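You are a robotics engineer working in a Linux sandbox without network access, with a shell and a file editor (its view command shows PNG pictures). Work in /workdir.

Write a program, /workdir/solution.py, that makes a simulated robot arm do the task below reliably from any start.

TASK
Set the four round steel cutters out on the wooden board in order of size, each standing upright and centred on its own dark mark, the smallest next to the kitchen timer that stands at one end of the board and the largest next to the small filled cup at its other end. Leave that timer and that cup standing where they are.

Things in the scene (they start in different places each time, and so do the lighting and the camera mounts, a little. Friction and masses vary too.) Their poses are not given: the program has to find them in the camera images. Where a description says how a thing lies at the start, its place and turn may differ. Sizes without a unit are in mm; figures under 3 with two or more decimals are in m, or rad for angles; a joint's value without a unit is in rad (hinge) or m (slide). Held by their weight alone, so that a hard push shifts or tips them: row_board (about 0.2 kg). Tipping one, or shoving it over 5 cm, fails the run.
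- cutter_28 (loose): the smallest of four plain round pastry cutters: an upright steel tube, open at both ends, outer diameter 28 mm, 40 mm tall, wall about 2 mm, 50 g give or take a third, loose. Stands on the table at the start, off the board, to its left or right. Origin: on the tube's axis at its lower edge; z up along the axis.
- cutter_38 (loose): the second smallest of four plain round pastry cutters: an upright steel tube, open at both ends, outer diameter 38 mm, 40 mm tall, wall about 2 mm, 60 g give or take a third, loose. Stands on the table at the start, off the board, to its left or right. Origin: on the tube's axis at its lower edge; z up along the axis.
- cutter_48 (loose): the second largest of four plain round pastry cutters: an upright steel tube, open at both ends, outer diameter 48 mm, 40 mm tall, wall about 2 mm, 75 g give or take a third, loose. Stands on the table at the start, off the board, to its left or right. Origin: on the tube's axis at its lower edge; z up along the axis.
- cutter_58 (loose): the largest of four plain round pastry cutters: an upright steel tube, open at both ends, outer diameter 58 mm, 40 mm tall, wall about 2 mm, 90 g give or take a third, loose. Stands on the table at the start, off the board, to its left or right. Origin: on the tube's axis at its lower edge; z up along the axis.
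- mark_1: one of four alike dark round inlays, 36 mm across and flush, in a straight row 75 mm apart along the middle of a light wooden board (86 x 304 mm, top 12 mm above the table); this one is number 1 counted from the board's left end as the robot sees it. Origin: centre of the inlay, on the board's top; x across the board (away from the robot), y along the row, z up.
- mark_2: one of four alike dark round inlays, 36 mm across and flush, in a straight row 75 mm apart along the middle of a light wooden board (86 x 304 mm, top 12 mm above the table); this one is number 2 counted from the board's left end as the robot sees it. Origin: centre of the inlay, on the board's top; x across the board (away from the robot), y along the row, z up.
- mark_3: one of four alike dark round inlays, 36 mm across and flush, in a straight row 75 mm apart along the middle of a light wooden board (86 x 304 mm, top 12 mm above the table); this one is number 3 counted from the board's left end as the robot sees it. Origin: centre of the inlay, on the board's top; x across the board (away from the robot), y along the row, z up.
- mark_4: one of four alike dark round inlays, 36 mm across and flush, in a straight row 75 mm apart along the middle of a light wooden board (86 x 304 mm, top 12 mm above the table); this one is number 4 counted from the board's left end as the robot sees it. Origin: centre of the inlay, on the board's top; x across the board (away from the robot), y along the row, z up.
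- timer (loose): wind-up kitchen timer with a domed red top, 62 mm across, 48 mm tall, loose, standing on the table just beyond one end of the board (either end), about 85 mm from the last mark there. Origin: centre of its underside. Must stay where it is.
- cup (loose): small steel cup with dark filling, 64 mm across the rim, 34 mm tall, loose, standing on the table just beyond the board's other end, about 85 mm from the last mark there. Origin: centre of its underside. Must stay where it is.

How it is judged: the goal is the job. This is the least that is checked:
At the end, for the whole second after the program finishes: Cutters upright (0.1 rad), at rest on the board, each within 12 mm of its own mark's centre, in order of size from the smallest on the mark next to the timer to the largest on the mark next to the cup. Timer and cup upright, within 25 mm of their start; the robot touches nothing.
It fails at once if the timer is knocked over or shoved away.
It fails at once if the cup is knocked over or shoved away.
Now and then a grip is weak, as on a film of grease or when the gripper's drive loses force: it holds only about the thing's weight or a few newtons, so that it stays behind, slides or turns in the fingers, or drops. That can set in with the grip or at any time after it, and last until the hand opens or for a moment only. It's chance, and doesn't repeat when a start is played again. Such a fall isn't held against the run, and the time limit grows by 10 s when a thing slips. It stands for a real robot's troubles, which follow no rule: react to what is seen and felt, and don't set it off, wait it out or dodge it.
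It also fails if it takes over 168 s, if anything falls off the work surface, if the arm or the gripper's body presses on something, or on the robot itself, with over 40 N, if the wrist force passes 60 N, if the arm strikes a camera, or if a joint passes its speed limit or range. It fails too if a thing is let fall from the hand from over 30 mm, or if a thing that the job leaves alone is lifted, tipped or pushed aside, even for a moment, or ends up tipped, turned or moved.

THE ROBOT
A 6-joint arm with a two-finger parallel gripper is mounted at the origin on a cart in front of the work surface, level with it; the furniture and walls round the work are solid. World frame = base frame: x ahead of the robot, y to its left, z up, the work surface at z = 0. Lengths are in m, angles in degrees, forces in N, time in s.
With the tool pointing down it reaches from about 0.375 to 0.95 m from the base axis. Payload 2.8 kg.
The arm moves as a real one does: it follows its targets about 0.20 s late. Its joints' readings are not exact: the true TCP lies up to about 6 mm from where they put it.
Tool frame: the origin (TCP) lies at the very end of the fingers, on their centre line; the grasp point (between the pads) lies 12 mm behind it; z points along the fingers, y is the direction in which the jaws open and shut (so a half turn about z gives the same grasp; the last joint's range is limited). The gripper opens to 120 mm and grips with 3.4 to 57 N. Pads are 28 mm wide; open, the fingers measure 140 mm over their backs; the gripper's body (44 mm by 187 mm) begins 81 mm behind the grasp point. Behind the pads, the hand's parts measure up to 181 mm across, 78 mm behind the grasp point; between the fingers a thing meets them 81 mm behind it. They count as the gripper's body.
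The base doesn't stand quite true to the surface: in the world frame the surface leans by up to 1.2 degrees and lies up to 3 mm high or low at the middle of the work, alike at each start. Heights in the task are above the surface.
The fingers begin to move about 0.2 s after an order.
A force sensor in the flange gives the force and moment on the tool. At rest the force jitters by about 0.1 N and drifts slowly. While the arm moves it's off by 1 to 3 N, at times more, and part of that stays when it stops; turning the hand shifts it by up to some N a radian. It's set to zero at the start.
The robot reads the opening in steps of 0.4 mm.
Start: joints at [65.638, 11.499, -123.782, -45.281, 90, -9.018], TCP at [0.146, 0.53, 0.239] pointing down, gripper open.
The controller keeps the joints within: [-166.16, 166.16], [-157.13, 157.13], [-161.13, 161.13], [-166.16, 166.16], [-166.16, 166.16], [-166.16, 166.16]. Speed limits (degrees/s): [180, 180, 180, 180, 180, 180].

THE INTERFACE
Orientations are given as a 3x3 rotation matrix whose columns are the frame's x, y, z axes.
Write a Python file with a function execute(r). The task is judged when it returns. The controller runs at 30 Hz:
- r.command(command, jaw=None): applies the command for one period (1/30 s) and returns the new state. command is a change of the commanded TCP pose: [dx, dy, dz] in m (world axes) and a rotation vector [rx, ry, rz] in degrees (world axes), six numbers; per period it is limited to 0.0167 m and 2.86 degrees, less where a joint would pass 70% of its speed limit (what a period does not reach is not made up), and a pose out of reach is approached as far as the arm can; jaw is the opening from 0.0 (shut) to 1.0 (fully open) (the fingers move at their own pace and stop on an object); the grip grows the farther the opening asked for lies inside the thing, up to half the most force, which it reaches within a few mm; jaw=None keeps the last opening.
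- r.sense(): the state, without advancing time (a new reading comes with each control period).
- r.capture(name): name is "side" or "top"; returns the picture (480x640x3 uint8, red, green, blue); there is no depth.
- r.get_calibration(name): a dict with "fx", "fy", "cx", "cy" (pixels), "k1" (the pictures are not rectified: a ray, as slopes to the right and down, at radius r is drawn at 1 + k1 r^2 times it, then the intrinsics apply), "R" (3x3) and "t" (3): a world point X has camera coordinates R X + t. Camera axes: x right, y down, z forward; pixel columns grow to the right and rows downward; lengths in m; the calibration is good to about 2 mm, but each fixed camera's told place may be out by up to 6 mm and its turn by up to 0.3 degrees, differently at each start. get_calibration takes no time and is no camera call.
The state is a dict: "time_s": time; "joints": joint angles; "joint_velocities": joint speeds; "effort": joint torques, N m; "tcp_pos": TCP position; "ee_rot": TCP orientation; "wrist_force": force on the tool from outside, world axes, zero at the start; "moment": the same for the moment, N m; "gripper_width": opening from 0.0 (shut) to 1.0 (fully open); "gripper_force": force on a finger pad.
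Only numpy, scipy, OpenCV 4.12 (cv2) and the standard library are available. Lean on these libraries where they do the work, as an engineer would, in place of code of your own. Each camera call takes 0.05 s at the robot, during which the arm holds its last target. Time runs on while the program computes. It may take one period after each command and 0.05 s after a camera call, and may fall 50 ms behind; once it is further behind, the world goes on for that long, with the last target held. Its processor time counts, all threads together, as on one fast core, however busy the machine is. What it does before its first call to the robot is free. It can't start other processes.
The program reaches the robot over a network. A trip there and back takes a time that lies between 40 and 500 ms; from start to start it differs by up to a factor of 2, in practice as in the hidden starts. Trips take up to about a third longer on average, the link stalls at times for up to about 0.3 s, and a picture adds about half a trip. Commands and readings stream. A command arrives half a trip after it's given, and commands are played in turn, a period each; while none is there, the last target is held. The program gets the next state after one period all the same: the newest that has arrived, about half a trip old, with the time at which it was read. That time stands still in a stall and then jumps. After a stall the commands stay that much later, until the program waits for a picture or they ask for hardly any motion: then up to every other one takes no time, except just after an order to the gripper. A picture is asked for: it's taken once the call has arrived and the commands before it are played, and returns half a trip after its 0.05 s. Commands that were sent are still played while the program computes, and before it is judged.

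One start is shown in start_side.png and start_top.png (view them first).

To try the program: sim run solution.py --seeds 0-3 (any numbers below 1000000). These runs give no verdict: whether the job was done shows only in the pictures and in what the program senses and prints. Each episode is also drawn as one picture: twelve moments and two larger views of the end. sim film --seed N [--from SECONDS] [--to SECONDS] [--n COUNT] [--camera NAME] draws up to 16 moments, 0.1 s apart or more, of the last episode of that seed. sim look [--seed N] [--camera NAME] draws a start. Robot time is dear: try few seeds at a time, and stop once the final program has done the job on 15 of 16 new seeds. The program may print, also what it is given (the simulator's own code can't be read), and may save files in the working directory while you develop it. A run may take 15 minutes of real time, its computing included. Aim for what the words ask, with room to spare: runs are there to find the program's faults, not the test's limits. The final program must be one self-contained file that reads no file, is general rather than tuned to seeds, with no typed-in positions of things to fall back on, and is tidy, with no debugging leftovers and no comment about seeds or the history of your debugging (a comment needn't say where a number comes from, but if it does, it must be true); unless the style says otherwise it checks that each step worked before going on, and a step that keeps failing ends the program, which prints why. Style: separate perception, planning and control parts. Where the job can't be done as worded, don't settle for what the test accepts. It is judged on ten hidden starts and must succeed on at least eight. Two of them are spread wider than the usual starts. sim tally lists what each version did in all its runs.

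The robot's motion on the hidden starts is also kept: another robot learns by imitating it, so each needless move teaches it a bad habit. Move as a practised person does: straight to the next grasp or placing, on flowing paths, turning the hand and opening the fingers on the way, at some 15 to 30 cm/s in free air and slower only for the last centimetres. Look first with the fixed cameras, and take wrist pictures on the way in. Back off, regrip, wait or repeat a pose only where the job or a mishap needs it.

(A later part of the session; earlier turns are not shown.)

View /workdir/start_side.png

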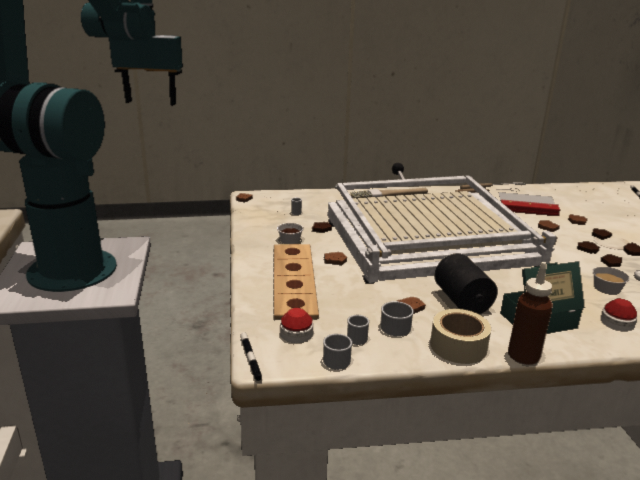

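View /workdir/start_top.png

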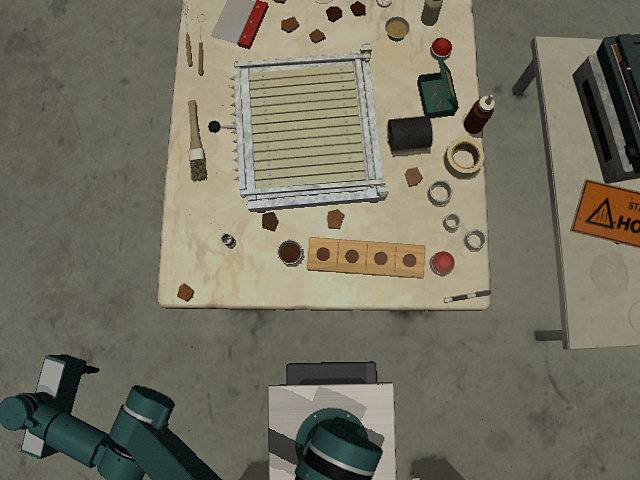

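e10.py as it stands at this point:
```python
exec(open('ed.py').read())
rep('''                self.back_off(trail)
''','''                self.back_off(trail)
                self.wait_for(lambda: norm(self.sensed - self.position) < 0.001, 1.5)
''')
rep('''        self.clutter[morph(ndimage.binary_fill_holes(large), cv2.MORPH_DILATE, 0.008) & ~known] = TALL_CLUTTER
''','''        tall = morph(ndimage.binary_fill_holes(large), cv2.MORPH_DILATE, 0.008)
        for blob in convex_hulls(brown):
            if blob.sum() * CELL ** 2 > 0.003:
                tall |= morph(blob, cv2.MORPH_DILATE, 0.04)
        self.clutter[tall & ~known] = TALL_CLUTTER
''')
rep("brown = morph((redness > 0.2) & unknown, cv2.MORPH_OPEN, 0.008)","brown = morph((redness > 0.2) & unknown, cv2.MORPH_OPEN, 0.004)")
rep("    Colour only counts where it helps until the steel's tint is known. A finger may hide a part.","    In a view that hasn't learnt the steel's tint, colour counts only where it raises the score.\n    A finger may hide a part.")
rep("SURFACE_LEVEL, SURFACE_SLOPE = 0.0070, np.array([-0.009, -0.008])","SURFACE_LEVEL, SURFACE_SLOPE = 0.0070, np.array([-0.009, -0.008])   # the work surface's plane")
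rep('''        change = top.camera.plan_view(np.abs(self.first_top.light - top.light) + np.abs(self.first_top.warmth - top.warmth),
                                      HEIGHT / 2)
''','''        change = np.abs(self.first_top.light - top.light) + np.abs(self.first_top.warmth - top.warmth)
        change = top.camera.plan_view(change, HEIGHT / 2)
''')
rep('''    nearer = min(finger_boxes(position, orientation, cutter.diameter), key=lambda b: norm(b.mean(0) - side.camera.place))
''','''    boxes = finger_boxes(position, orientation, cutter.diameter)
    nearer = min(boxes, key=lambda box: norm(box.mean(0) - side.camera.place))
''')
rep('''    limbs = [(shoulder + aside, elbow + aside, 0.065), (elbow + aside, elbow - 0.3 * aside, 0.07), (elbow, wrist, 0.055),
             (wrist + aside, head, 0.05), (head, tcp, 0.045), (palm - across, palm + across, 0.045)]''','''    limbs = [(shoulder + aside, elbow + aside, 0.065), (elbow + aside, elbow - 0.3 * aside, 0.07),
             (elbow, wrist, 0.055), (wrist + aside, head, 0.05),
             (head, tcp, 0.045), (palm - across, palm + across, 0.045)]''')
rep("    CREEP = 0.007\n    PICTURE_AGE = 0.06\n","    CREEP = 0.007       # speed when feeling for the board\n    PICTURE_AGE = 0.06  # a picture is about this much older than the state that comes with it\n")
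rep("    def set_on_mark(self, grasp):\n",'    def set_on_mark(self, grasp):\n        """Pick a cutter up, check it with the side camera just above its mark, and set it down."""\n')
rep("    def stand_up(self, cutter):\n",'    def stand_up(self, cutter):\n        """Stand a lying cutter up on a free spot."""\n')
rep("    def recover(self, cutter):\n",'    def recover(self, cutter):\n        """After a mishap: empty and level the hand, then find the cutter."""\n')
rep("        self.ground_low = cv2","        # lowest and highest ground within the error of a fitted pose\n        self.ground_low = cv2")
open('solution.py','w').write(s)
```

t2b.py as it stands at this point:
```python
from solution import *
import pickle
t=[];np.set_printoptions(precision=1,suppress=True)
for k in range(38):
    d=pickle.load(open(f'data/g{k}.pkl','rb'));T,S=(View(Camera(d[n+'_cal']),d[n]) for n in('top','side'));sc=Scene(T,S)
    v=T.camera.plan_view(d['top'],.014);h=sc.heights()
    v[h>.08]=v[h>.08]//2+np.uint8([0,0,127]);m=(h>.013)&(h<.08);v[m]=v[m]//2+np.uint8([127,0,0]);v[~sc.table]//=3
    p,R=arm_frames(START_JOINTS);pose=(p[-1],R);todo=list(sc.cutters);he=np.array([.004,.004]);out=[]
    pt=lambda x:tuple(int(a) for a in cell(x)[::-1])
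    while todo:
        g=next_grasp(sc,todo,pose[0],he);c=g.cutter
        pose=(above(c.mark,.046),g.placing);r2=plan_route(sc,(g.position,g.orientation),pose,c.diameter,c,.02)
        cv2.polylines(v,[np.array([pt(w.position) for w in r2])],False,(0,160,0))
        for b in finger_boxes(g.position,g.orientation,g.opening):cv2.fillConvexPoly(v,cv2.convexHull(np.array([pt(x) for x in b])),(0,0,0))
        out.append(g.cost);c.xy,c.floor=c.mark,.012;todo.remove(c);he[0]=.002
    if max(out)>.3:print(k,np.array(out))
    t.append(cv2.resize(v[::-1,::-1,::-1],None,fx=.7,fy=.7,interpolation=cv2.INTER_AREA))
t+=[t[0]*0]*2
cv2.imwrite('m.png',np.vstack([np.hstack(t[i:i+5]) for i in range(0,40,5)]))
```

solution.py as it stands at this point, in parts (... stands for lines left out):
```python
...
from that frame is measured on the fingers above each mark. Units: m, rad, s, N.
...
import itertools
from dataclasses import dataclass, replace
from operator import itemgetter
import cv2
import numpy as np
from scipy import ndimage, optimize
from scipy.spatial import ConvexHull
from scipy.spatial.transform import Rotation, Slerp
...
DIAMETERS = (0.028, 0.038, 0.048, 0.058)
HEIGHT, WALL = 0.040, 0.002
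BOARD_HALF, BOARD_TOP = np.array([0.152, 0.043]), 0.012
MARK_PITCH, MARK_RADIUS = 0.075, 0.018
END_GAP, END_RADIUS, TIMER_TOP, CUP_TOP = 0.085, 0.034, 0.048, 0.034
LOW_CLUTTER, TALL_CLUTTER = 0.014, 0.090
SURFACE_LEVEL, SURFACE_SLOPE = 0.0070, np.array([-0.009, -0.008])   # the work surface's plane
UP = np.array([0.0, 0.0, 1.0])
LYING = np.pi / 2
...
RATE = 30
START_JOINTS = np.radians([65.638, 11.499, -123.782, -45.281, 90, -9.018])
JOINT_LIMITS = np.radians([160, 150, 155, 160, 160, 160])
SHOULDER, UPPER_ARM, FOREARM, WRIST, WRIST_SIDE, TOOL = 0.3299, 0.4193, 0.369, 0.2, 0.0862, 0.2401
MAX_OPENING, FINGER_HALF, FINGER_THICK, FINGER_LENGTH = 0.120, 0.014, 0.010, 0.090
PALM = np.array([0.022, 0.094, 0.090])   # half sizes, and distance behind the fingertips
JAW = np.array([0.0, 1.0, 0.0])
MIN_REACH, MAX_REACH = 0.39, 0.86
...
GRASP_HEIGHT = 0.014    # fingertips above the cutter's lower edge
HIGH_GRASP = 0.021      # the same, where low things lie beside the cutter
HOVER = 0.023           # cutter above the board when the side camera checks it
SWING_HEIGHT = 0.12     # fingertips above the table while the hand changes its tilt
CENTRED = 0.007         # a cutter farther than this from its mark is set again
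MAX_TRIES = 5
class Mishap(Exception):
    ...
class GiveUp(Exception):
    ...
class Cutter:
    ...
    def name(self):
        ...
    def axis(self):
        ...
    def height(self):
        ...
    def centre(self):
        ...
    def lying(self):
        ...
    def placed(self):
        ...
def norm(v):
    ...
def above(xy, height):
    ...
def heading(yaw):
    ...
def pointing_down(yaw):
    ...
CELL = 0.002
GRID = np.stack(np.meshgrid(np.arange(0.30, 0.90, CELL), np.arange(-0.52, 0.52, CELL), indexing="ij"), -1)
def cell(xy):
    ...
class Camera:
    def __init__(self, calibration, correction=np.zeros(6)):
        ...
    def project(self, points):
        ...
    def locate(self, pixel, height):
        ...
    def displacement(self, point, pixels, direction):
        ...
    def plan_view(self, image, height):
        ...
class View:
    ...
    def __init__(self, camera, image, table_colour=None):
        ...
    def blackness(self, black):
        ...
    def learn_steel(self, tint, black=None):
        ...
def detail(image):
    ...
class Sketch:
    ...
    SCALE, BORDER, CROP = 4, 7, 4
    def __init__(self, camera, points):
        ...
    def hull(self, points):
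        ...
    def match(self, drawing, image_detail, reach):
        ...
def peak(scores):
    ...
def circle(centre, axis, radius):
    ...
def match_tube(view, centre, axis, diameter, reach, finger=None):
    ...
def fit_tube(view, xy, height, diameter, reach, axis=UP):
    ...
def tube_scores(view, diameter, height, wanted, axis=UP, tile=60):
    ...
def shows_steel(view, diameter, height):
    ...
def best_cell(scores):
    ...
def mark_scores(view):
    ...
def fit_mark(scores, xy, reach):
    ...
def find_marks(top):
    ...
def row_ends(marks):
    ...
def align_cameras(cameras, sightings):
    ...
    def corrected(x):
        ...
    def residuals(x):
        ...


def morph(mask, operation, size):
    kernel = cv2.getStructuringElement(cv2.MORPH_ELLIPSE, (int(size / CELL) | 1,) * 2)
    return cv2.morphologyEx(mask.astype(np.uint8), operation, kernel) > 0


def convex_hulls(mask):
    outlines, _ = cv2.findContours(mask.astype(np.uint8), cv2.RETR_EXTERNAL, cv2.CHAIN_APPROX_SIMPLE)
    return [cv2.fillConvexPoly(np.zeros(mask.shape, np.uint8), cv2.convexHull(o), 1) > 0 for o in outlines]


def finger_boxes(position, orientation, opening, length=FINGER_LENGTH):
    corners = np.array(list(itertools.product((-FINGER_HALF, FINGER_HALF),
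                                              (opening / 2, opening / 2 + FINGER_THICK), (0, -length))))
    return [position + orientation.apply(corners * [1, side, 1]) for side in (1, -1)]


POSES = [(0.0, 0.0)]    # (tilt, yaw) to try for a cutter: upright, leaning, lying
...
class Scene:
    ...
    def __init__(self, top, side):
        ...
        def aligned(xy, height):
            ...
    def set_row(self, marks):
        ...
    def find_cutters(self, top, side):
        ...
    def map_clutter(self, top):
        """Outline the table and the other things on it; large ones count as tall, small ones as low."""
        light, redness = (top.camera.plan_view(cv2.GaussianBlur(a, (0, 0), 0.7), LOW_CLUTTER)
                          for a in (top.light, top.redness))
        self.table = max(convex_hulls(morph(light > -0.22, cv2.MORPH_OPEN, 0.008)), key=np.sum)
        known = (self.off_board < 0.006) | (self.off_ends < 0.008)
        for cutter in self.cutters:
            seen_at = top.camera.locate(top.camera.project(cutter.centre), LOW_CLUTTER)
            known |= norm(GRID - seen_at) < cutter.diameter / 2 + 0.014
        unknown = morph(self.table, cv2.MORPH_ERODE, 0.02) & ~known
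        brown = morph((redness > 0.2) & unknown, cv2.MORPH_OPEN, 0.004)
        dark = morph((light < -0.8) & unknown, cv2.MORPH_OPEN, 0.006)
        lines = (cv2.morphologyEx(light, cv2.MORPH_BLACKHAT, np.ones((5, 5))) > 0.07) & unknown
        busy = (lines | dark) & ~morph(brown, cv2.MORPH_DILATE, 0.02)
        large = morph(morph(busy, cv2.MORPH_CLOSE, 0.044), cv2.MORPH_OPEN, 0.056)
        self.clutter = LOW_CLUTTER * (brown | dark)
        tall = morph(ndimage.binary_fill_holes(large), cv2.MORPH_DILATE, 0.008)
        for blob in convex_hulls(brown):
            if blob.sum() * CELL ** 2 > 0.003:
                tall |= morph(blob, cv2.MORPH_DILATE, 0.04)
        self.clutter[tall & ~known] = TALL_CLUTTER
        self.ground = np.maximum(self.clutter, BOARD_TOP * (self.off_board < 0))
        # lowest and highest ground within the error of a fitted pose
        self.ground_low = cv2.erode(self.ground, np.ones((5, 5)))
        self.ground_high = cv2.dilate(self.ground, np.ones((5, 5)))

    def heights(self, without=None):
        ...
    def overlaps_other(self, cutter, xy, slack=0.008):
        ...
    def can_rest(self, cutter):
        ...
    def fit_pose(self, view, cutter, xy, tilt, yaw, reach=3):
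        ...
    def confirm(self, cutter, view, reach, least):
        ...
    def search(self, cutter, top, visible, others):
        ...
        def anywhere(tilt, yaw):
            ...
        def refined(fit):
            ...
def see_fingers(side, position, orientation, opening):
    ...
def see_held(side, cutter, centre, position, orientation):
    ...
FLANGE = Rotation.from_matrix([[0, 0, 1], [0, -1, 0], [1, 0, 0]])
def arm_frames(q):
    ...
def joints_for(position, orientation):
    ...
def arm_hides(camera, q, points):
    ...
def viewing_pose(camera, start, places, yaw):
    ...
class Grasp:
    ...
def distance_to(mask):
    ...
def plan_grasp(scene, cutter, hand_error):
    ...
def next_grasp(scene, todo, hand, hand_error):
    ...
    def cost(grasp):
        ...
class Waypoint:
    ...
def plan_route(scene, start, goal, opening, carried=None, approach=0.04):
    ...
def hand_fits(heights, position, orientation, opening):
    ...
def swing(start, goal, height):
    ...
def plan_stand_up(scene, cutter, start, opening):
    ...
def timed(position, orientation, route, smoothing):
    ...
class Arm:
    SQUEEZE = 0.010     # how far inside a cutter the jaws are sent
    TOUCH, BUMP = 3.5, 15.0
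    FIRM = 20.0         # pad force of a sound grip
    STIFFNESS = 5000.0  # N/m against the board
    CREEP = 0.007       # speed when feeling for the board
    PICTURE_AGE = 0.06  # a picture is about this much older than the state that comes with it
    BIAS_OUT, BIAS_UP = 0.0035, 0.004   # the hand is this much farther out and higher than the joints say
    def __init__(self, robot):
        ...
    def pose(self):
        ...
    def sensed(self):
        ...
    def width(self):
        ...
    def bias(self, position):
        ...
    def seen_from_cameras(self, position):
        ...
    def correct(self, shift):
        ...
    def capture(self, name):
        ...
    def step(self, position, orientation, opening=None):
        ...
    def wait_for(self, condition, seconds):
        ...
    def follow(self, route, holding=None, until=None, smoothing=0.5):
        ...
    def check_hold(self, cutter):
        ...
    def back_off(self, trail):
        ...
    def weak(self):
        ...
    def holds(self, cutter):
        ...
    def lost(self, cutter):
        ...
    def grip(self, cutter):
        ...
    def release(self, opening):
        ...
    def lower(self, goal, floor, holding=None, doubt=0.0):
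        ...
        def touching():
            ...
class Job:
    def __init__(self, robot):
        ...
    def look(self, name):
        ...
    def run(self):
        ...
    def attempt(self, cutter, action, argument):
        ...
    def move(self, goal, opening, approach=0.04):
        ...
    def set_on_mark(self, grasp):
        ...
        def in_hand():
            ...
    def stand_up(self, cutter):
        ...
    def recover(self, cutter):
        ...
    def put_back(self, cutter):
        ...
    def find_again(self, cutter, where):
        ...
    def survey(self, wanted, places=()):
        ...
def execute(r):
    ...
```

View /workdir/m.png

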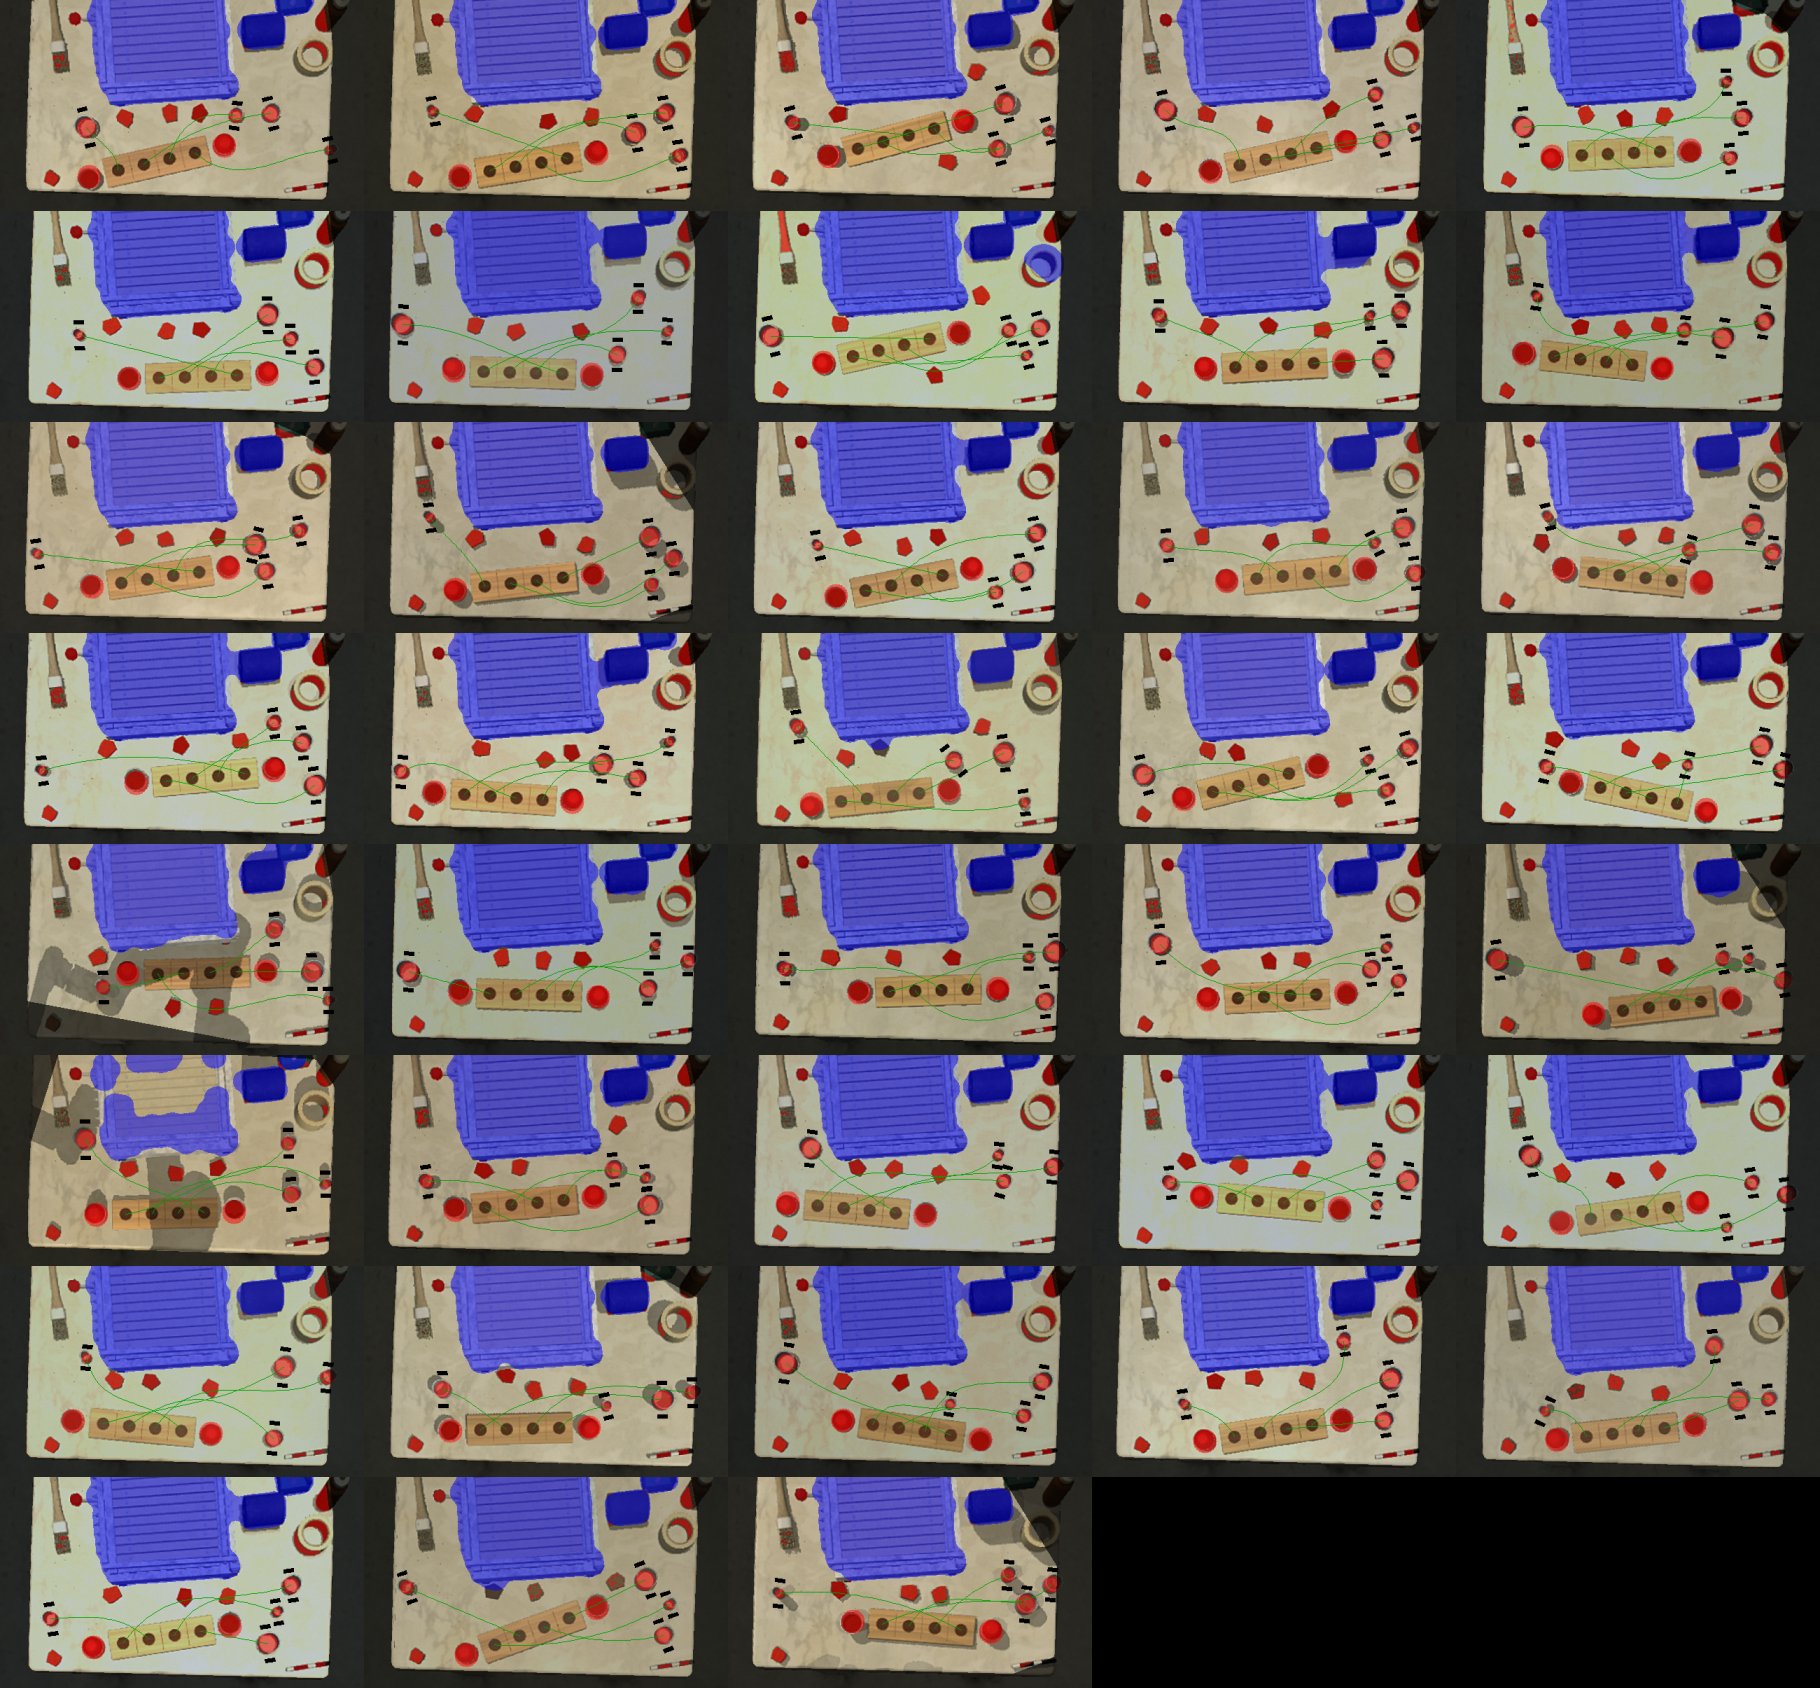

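```bash
cd /workdir; cat > e11.py <<'E'
exec(open('ed.py').read())
def between(a,b,new):
    global s
    i=s.index(a);j=s.index(b,i);s=s[:i]+new+s[j:]
between("        for blob in convex_hulls(brown)","        self.clutter[tall","")
rep("unknown, cv2.MORPH_OPEN, 0.004)","unknown, cv2.MORPH_OPEN, 0.008)")
between("def convex_hulls","def finger_boxes",'''def convex_hull(mask):
    outline = cv2.convexHull(cv2.findNonZero(mask.astype(np.uint8)))
    return cv2.fillConvexPoly(np.zeros(mask.shape, np.uint8), outline, 1) > 0


''')
rep("max(convex_hulls(morph(light > -0.22, cv2.MORPH_OPEN, 0.008)), key=np.sum)","convex_hull(morph(light > -0.22, cv2.MORPH_OPEN, 0.014))")
open('solution.py','w').write(s)
E
python3 e11.py; cat >> t2b.py <<'E'
E
python3 - <<'E'
from solution import *
import pickle
a=[]
for k in range(38):
    d=pickle.load(open(f'data/g{k}.pkl','rb'));T,S=(View(Camera(d[n+'_cal']),d[n]) for n in('top','side'));sc=Scene(T,S);a.append(round(float(sc.table.sum()*CELL**2),3))
print(a)
E
sim run solution.py --seeds 300-307
```

```text
[0.493, 0.493, 0.492, 0.492, 0.495, 0.494, 0.494, 0.495, 0.486, 0.494, 0.495, 0.492, 0.494, 0.493, 0.486, 0.495, 0.492, 0.491, 0.495, 0.49, 0.497, 0.489, 0.49, 0.495, 0.493, 0.495, 0.494, 0.489, 0.498, 0.494, 0.492, 0.496, 0.492, 0.489, 0.499, 0.495, 0.494, 0.488]
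seed 300: ran (38.33 s, 0.55 s of it while the program computed)
  peaks (forces smoothed over 0.04 s; joint_speed as a share of its limit): {'wrist_N': 18.06, 'joint_speed': 0.22}
  printed:
    Done: the cutters are seen 1.8, 1.8, 1.2, 1.2 mm from their marks.
seed 301: ran (39.09 s, 0.58 s of it while the program computed)
  peaks (forces smoothed over 0.04 s; joint_speed as a share of its limit): {'wrist_N': 11.22, 'joint_speed': 0.22}
  printed:
    Done: the cutters are seen 3.8, 2.7, 2.0, 0.8 mm from their marks.
seed 302: ran (37.36 s, 0.68 s of it while the program computed)
  peaks (forces smoothed over 0.04 s; joint_speed as a share of its limit): {'wrist_N': 22.11, 'joint_speed': 0.24}
  printed:
    Done: the cutters are seen 1.2, 2.0, 2.6, 1.3 mm from their marks.
seed 303: ran (36.24 s, 0.6 s of it while the program computed)
  peaks (forces smoothed over 0.04 s; joint_speed as a share of its limit): {'wrist_N': 13.16, 'joint_speed': 0.19}
  printed:
    Done: the cutters are seen 1.3, 1.9, 0.0, 1.0 mm from their marks.
seed 304: ran (37.13 s, 0.73 s of it while the program computed)
  peaks (forces smoothed over 0.04 s; joint_speed as a share of its limit): {'wrist_N': 10.8, 'joint_speed': 0.21}
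  printed:
    Done: the cutters are seen 0.5, 1.1, 2.1, 1.3 mm from their marks.
seed 305: ran (45.17 s, 0.79 s of it while the program computed)
  peaks (forces smoothed over 0.04 s; joint_speed as a share of its limit): {'wrist_N': 17.92, 'joint_speed': 0.21}
  printed:
    6.1 s: the 28 mm cutter slipped out
    Done: the cutters are seen 0.9, 1.7, 2.6, 0.7 mm from their marks.
seed 306: ran (37.79 s, 0.72 s of it while the program computed)
  peaks (forces smoothed over 0.04 s; joint_speed as a share of its limit): {'wrist_N': 9.29, 'joint_speed': 0.23}
  printed:
    Done: the cutters are seen 1.9, 0.8, 1.3, 1.1 mm from their marks.
seed 307: ran (36.12 s, 0.74 s of it while the program computed)
  peaks (forces smoothed over 0.04 s; joint_speed as a share of its limit): {'wrist_N': 13.97, 'joint_speed': 0.26}
  printed:
    Done: the cutters are seen 1.0, 1.3, 1.3, 2.8 mm from their marks.
seed 300 drawn, picture: /workdir/pics/film_69_300.png
seed 301 drawn, picture: /workdir/pics/film_69_301.png
seed 302 drawn, picture: /workdir/pics/film_69_302.png
seed 303 drawn, picture: /workdir/pics/film_69_303.png
seed 304 drawn, picture: /workdir/pics/film_69_304.png
seed 305 drawn, picture: /workdir/pics/film_69_305.png
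seed 306 drawn, picture: /workdir/pics/film_69_306.png
seed 307 drawn, picture: /workdir/pics/film_69_307.png
8 run
```

```bash
cd /workdir; sim run solution.py --seeds 308-315 | grep -v drawn; sim tally | tail -3; python3 - <<'E'
import cv2,glob,numpy as np
t=[]
for s in range(300,316):
    im=cv2.imread(glob.glob(f'pics/film_*_{s}.png')[0]);a=cv2.resize(im[855:985,150:450],None,fx=1.6,fy=1.6,interpolation=cv2.INTER_CUBIC);b=cv2.resize(im[840:970,790:1090],None,fx=1.6,fy=1.6,interpolation=cv2.INTER_CUBIC)
    cv2.putText(a,str(s),(5,18),0,.6,(0,0,255),2);t.append(np.vstack([a,b]))
cv2.imwrite('m.png',np.vstack([np.hstack(t[i:i+4]) for i in range(0,16,4)]))
E
```

View /workdir/m.png

```text
seed 308: ran (35.71 s, 0.57 s of it while the program computed)
  peaks (forces smoothed over 0.04 s; joint_speed as a share of its limit): {'wrist_N': 13.79, 'joint_speed': 0.22}
  printed:
    Done: the cutters are seen 0.7, 2.2, 1.5, 1.5 mm from their marks.
seed 309: ran (43.5 s, 0.77 s of it while the program computed)
  peaks (forces smoothed over 0.04 s; joint_speed as a share of its limit): {'wrist_N': 18.79, 'joint_speed': 0.25}
  printed:
    15.6 s: the 58 mm cutter slipped out
    Done: the cutters are seen 1.3, 1.0, 0.7, 1.5 mm from their marks.
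seed 310: ran (41.72 s, 0.79 s of it while the program computed)
  peaks (forces smoothed over 0.04 s; joint_speed as a share of its limit): {'wrist_N': 14.39, 'joint_speed': 0.25}
  printed:
    7.7 s: the 28 mm cutter slipped out
    Done: the cutters are seen 2.7, 1.2, 3.0, 2.4 mm from their marks.
seed 311: ran (34.64 s, 0.66 s of it while the program computed)
  peaks (forces smoothed over 0.04 s; joint_speed as a share of its limit): {'wrist_N': 8.77, 'joint_speed': 0.24}
  printed:
    Done: the cutters are seen 2.1, 2.7, 2.1, 2.7 mm from their marks.
seed 312: ran (35.88 s, 0.55 s of it while the program computed)
  peaks (forces smoothed over 0.04 s; joint_speed as a share of its limit): {'wrist_N': 8.2, 'joint_speed': 0.24}
  printed:
    Done: the cutters are seen 1.3, 0.3, 2.0, 0.9 mm from their marks.
seed 313: ran (34.4 s, 0.56 s of it while the program computed)
  peaks (forces smoothed over 0.04 s; joint_speed as a share of its limit): {'wrist_N': 9.03, 'joint_speed': 0.25}
  printed:
    Done: the cutters are seen 1.1, 1.6, 0.4, 0.7 mm from their marks.
seed 314: ran (32.96 s, 0.68 s of it while the program computed)
  peaks (forces smoothed over 0.04 s; joint_speed as a share of its limit): {'wrist_N': 12.59, 'joint_speed': 0.27}
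  printed:
    Done: the cutters are seen 0.5, 1.8, 1.7, 1.9 mm from their marks.
seed 315: ran (39.6 s, 0.82 s of it while the program computed)
  peaks (forces smoothed over 0.04 s; joint_speed as a share of its limit): {'wrist_N': 9.29, 'joint_speed': 0.24}
  printed:
    5.5 s: the 48 mm cutter slipped out
    Done: the cutters are seen 0.5, 2.5, 1.9, 2.2 mm from their marks.
8 run
version 7, drop.py: 3 runs, on seeds 201,203-204; peak wrist force 21 N, highest fall 7 mm, largest shift of a thing to be left alone 0 mm
version 8, drop.py: 3 runs, on seeds 201,203-204; peak wrist force 30 N, highest fall 7 mm, largest shift of a thing to be left alone 0 mm
version 9, solution.py as it stands: 16 runs, on seeds 300-315; peak wrist force 22 N, highest fall 0 mm, largest shift of a thing to be left alone 0 mm
```

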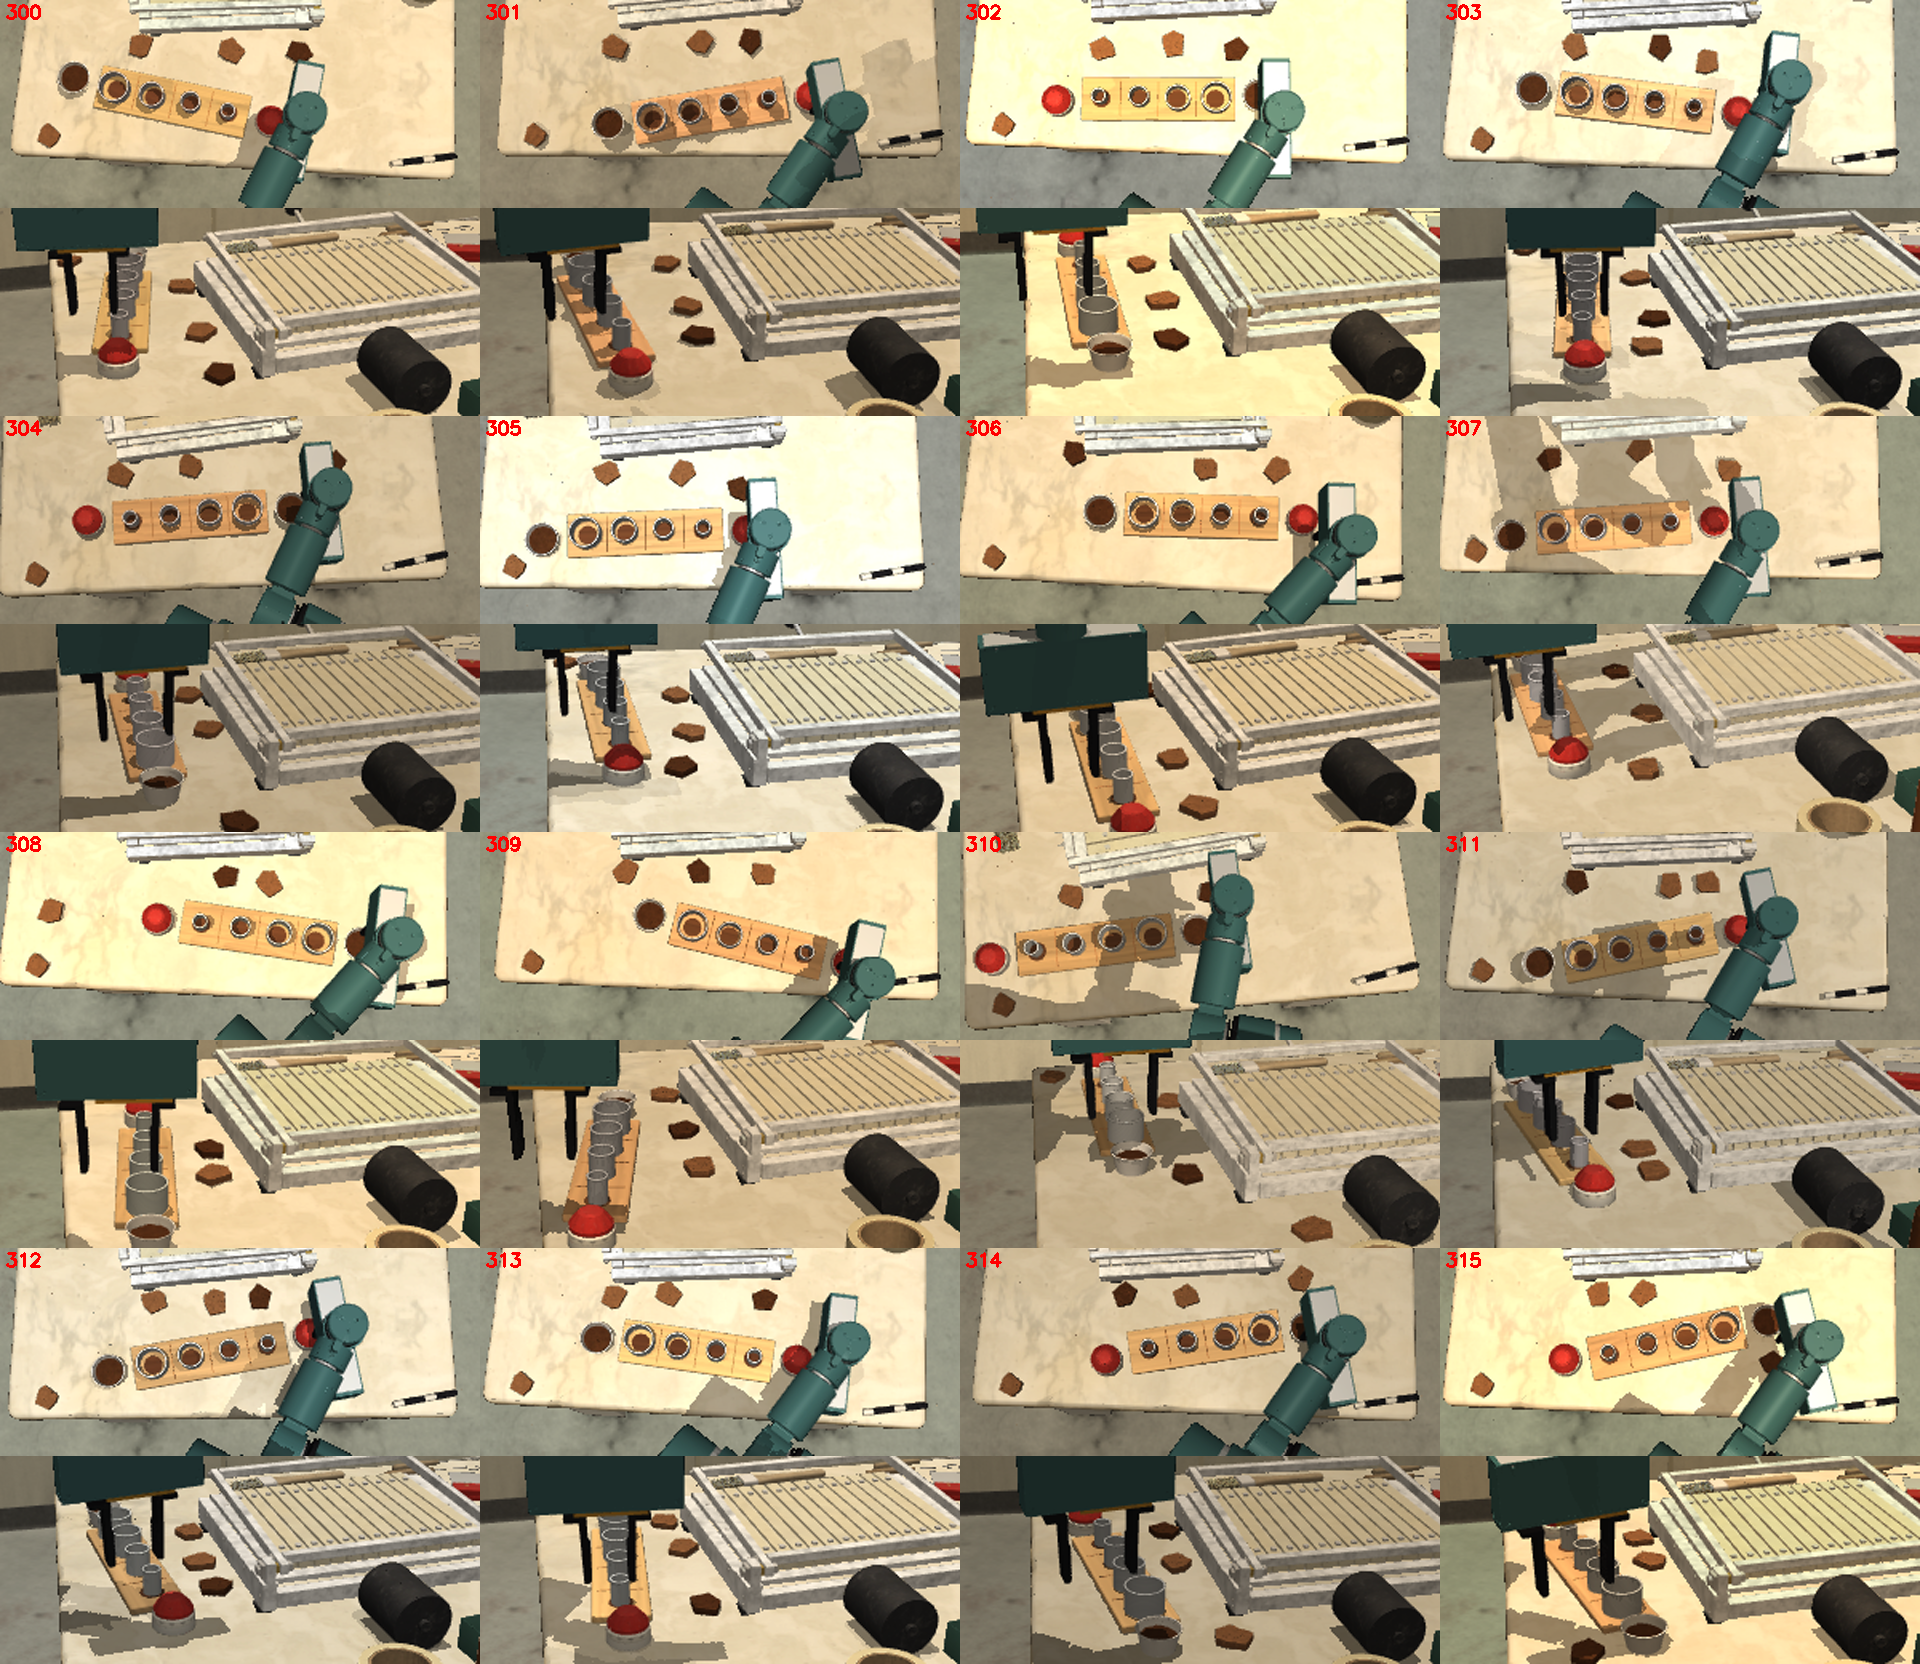

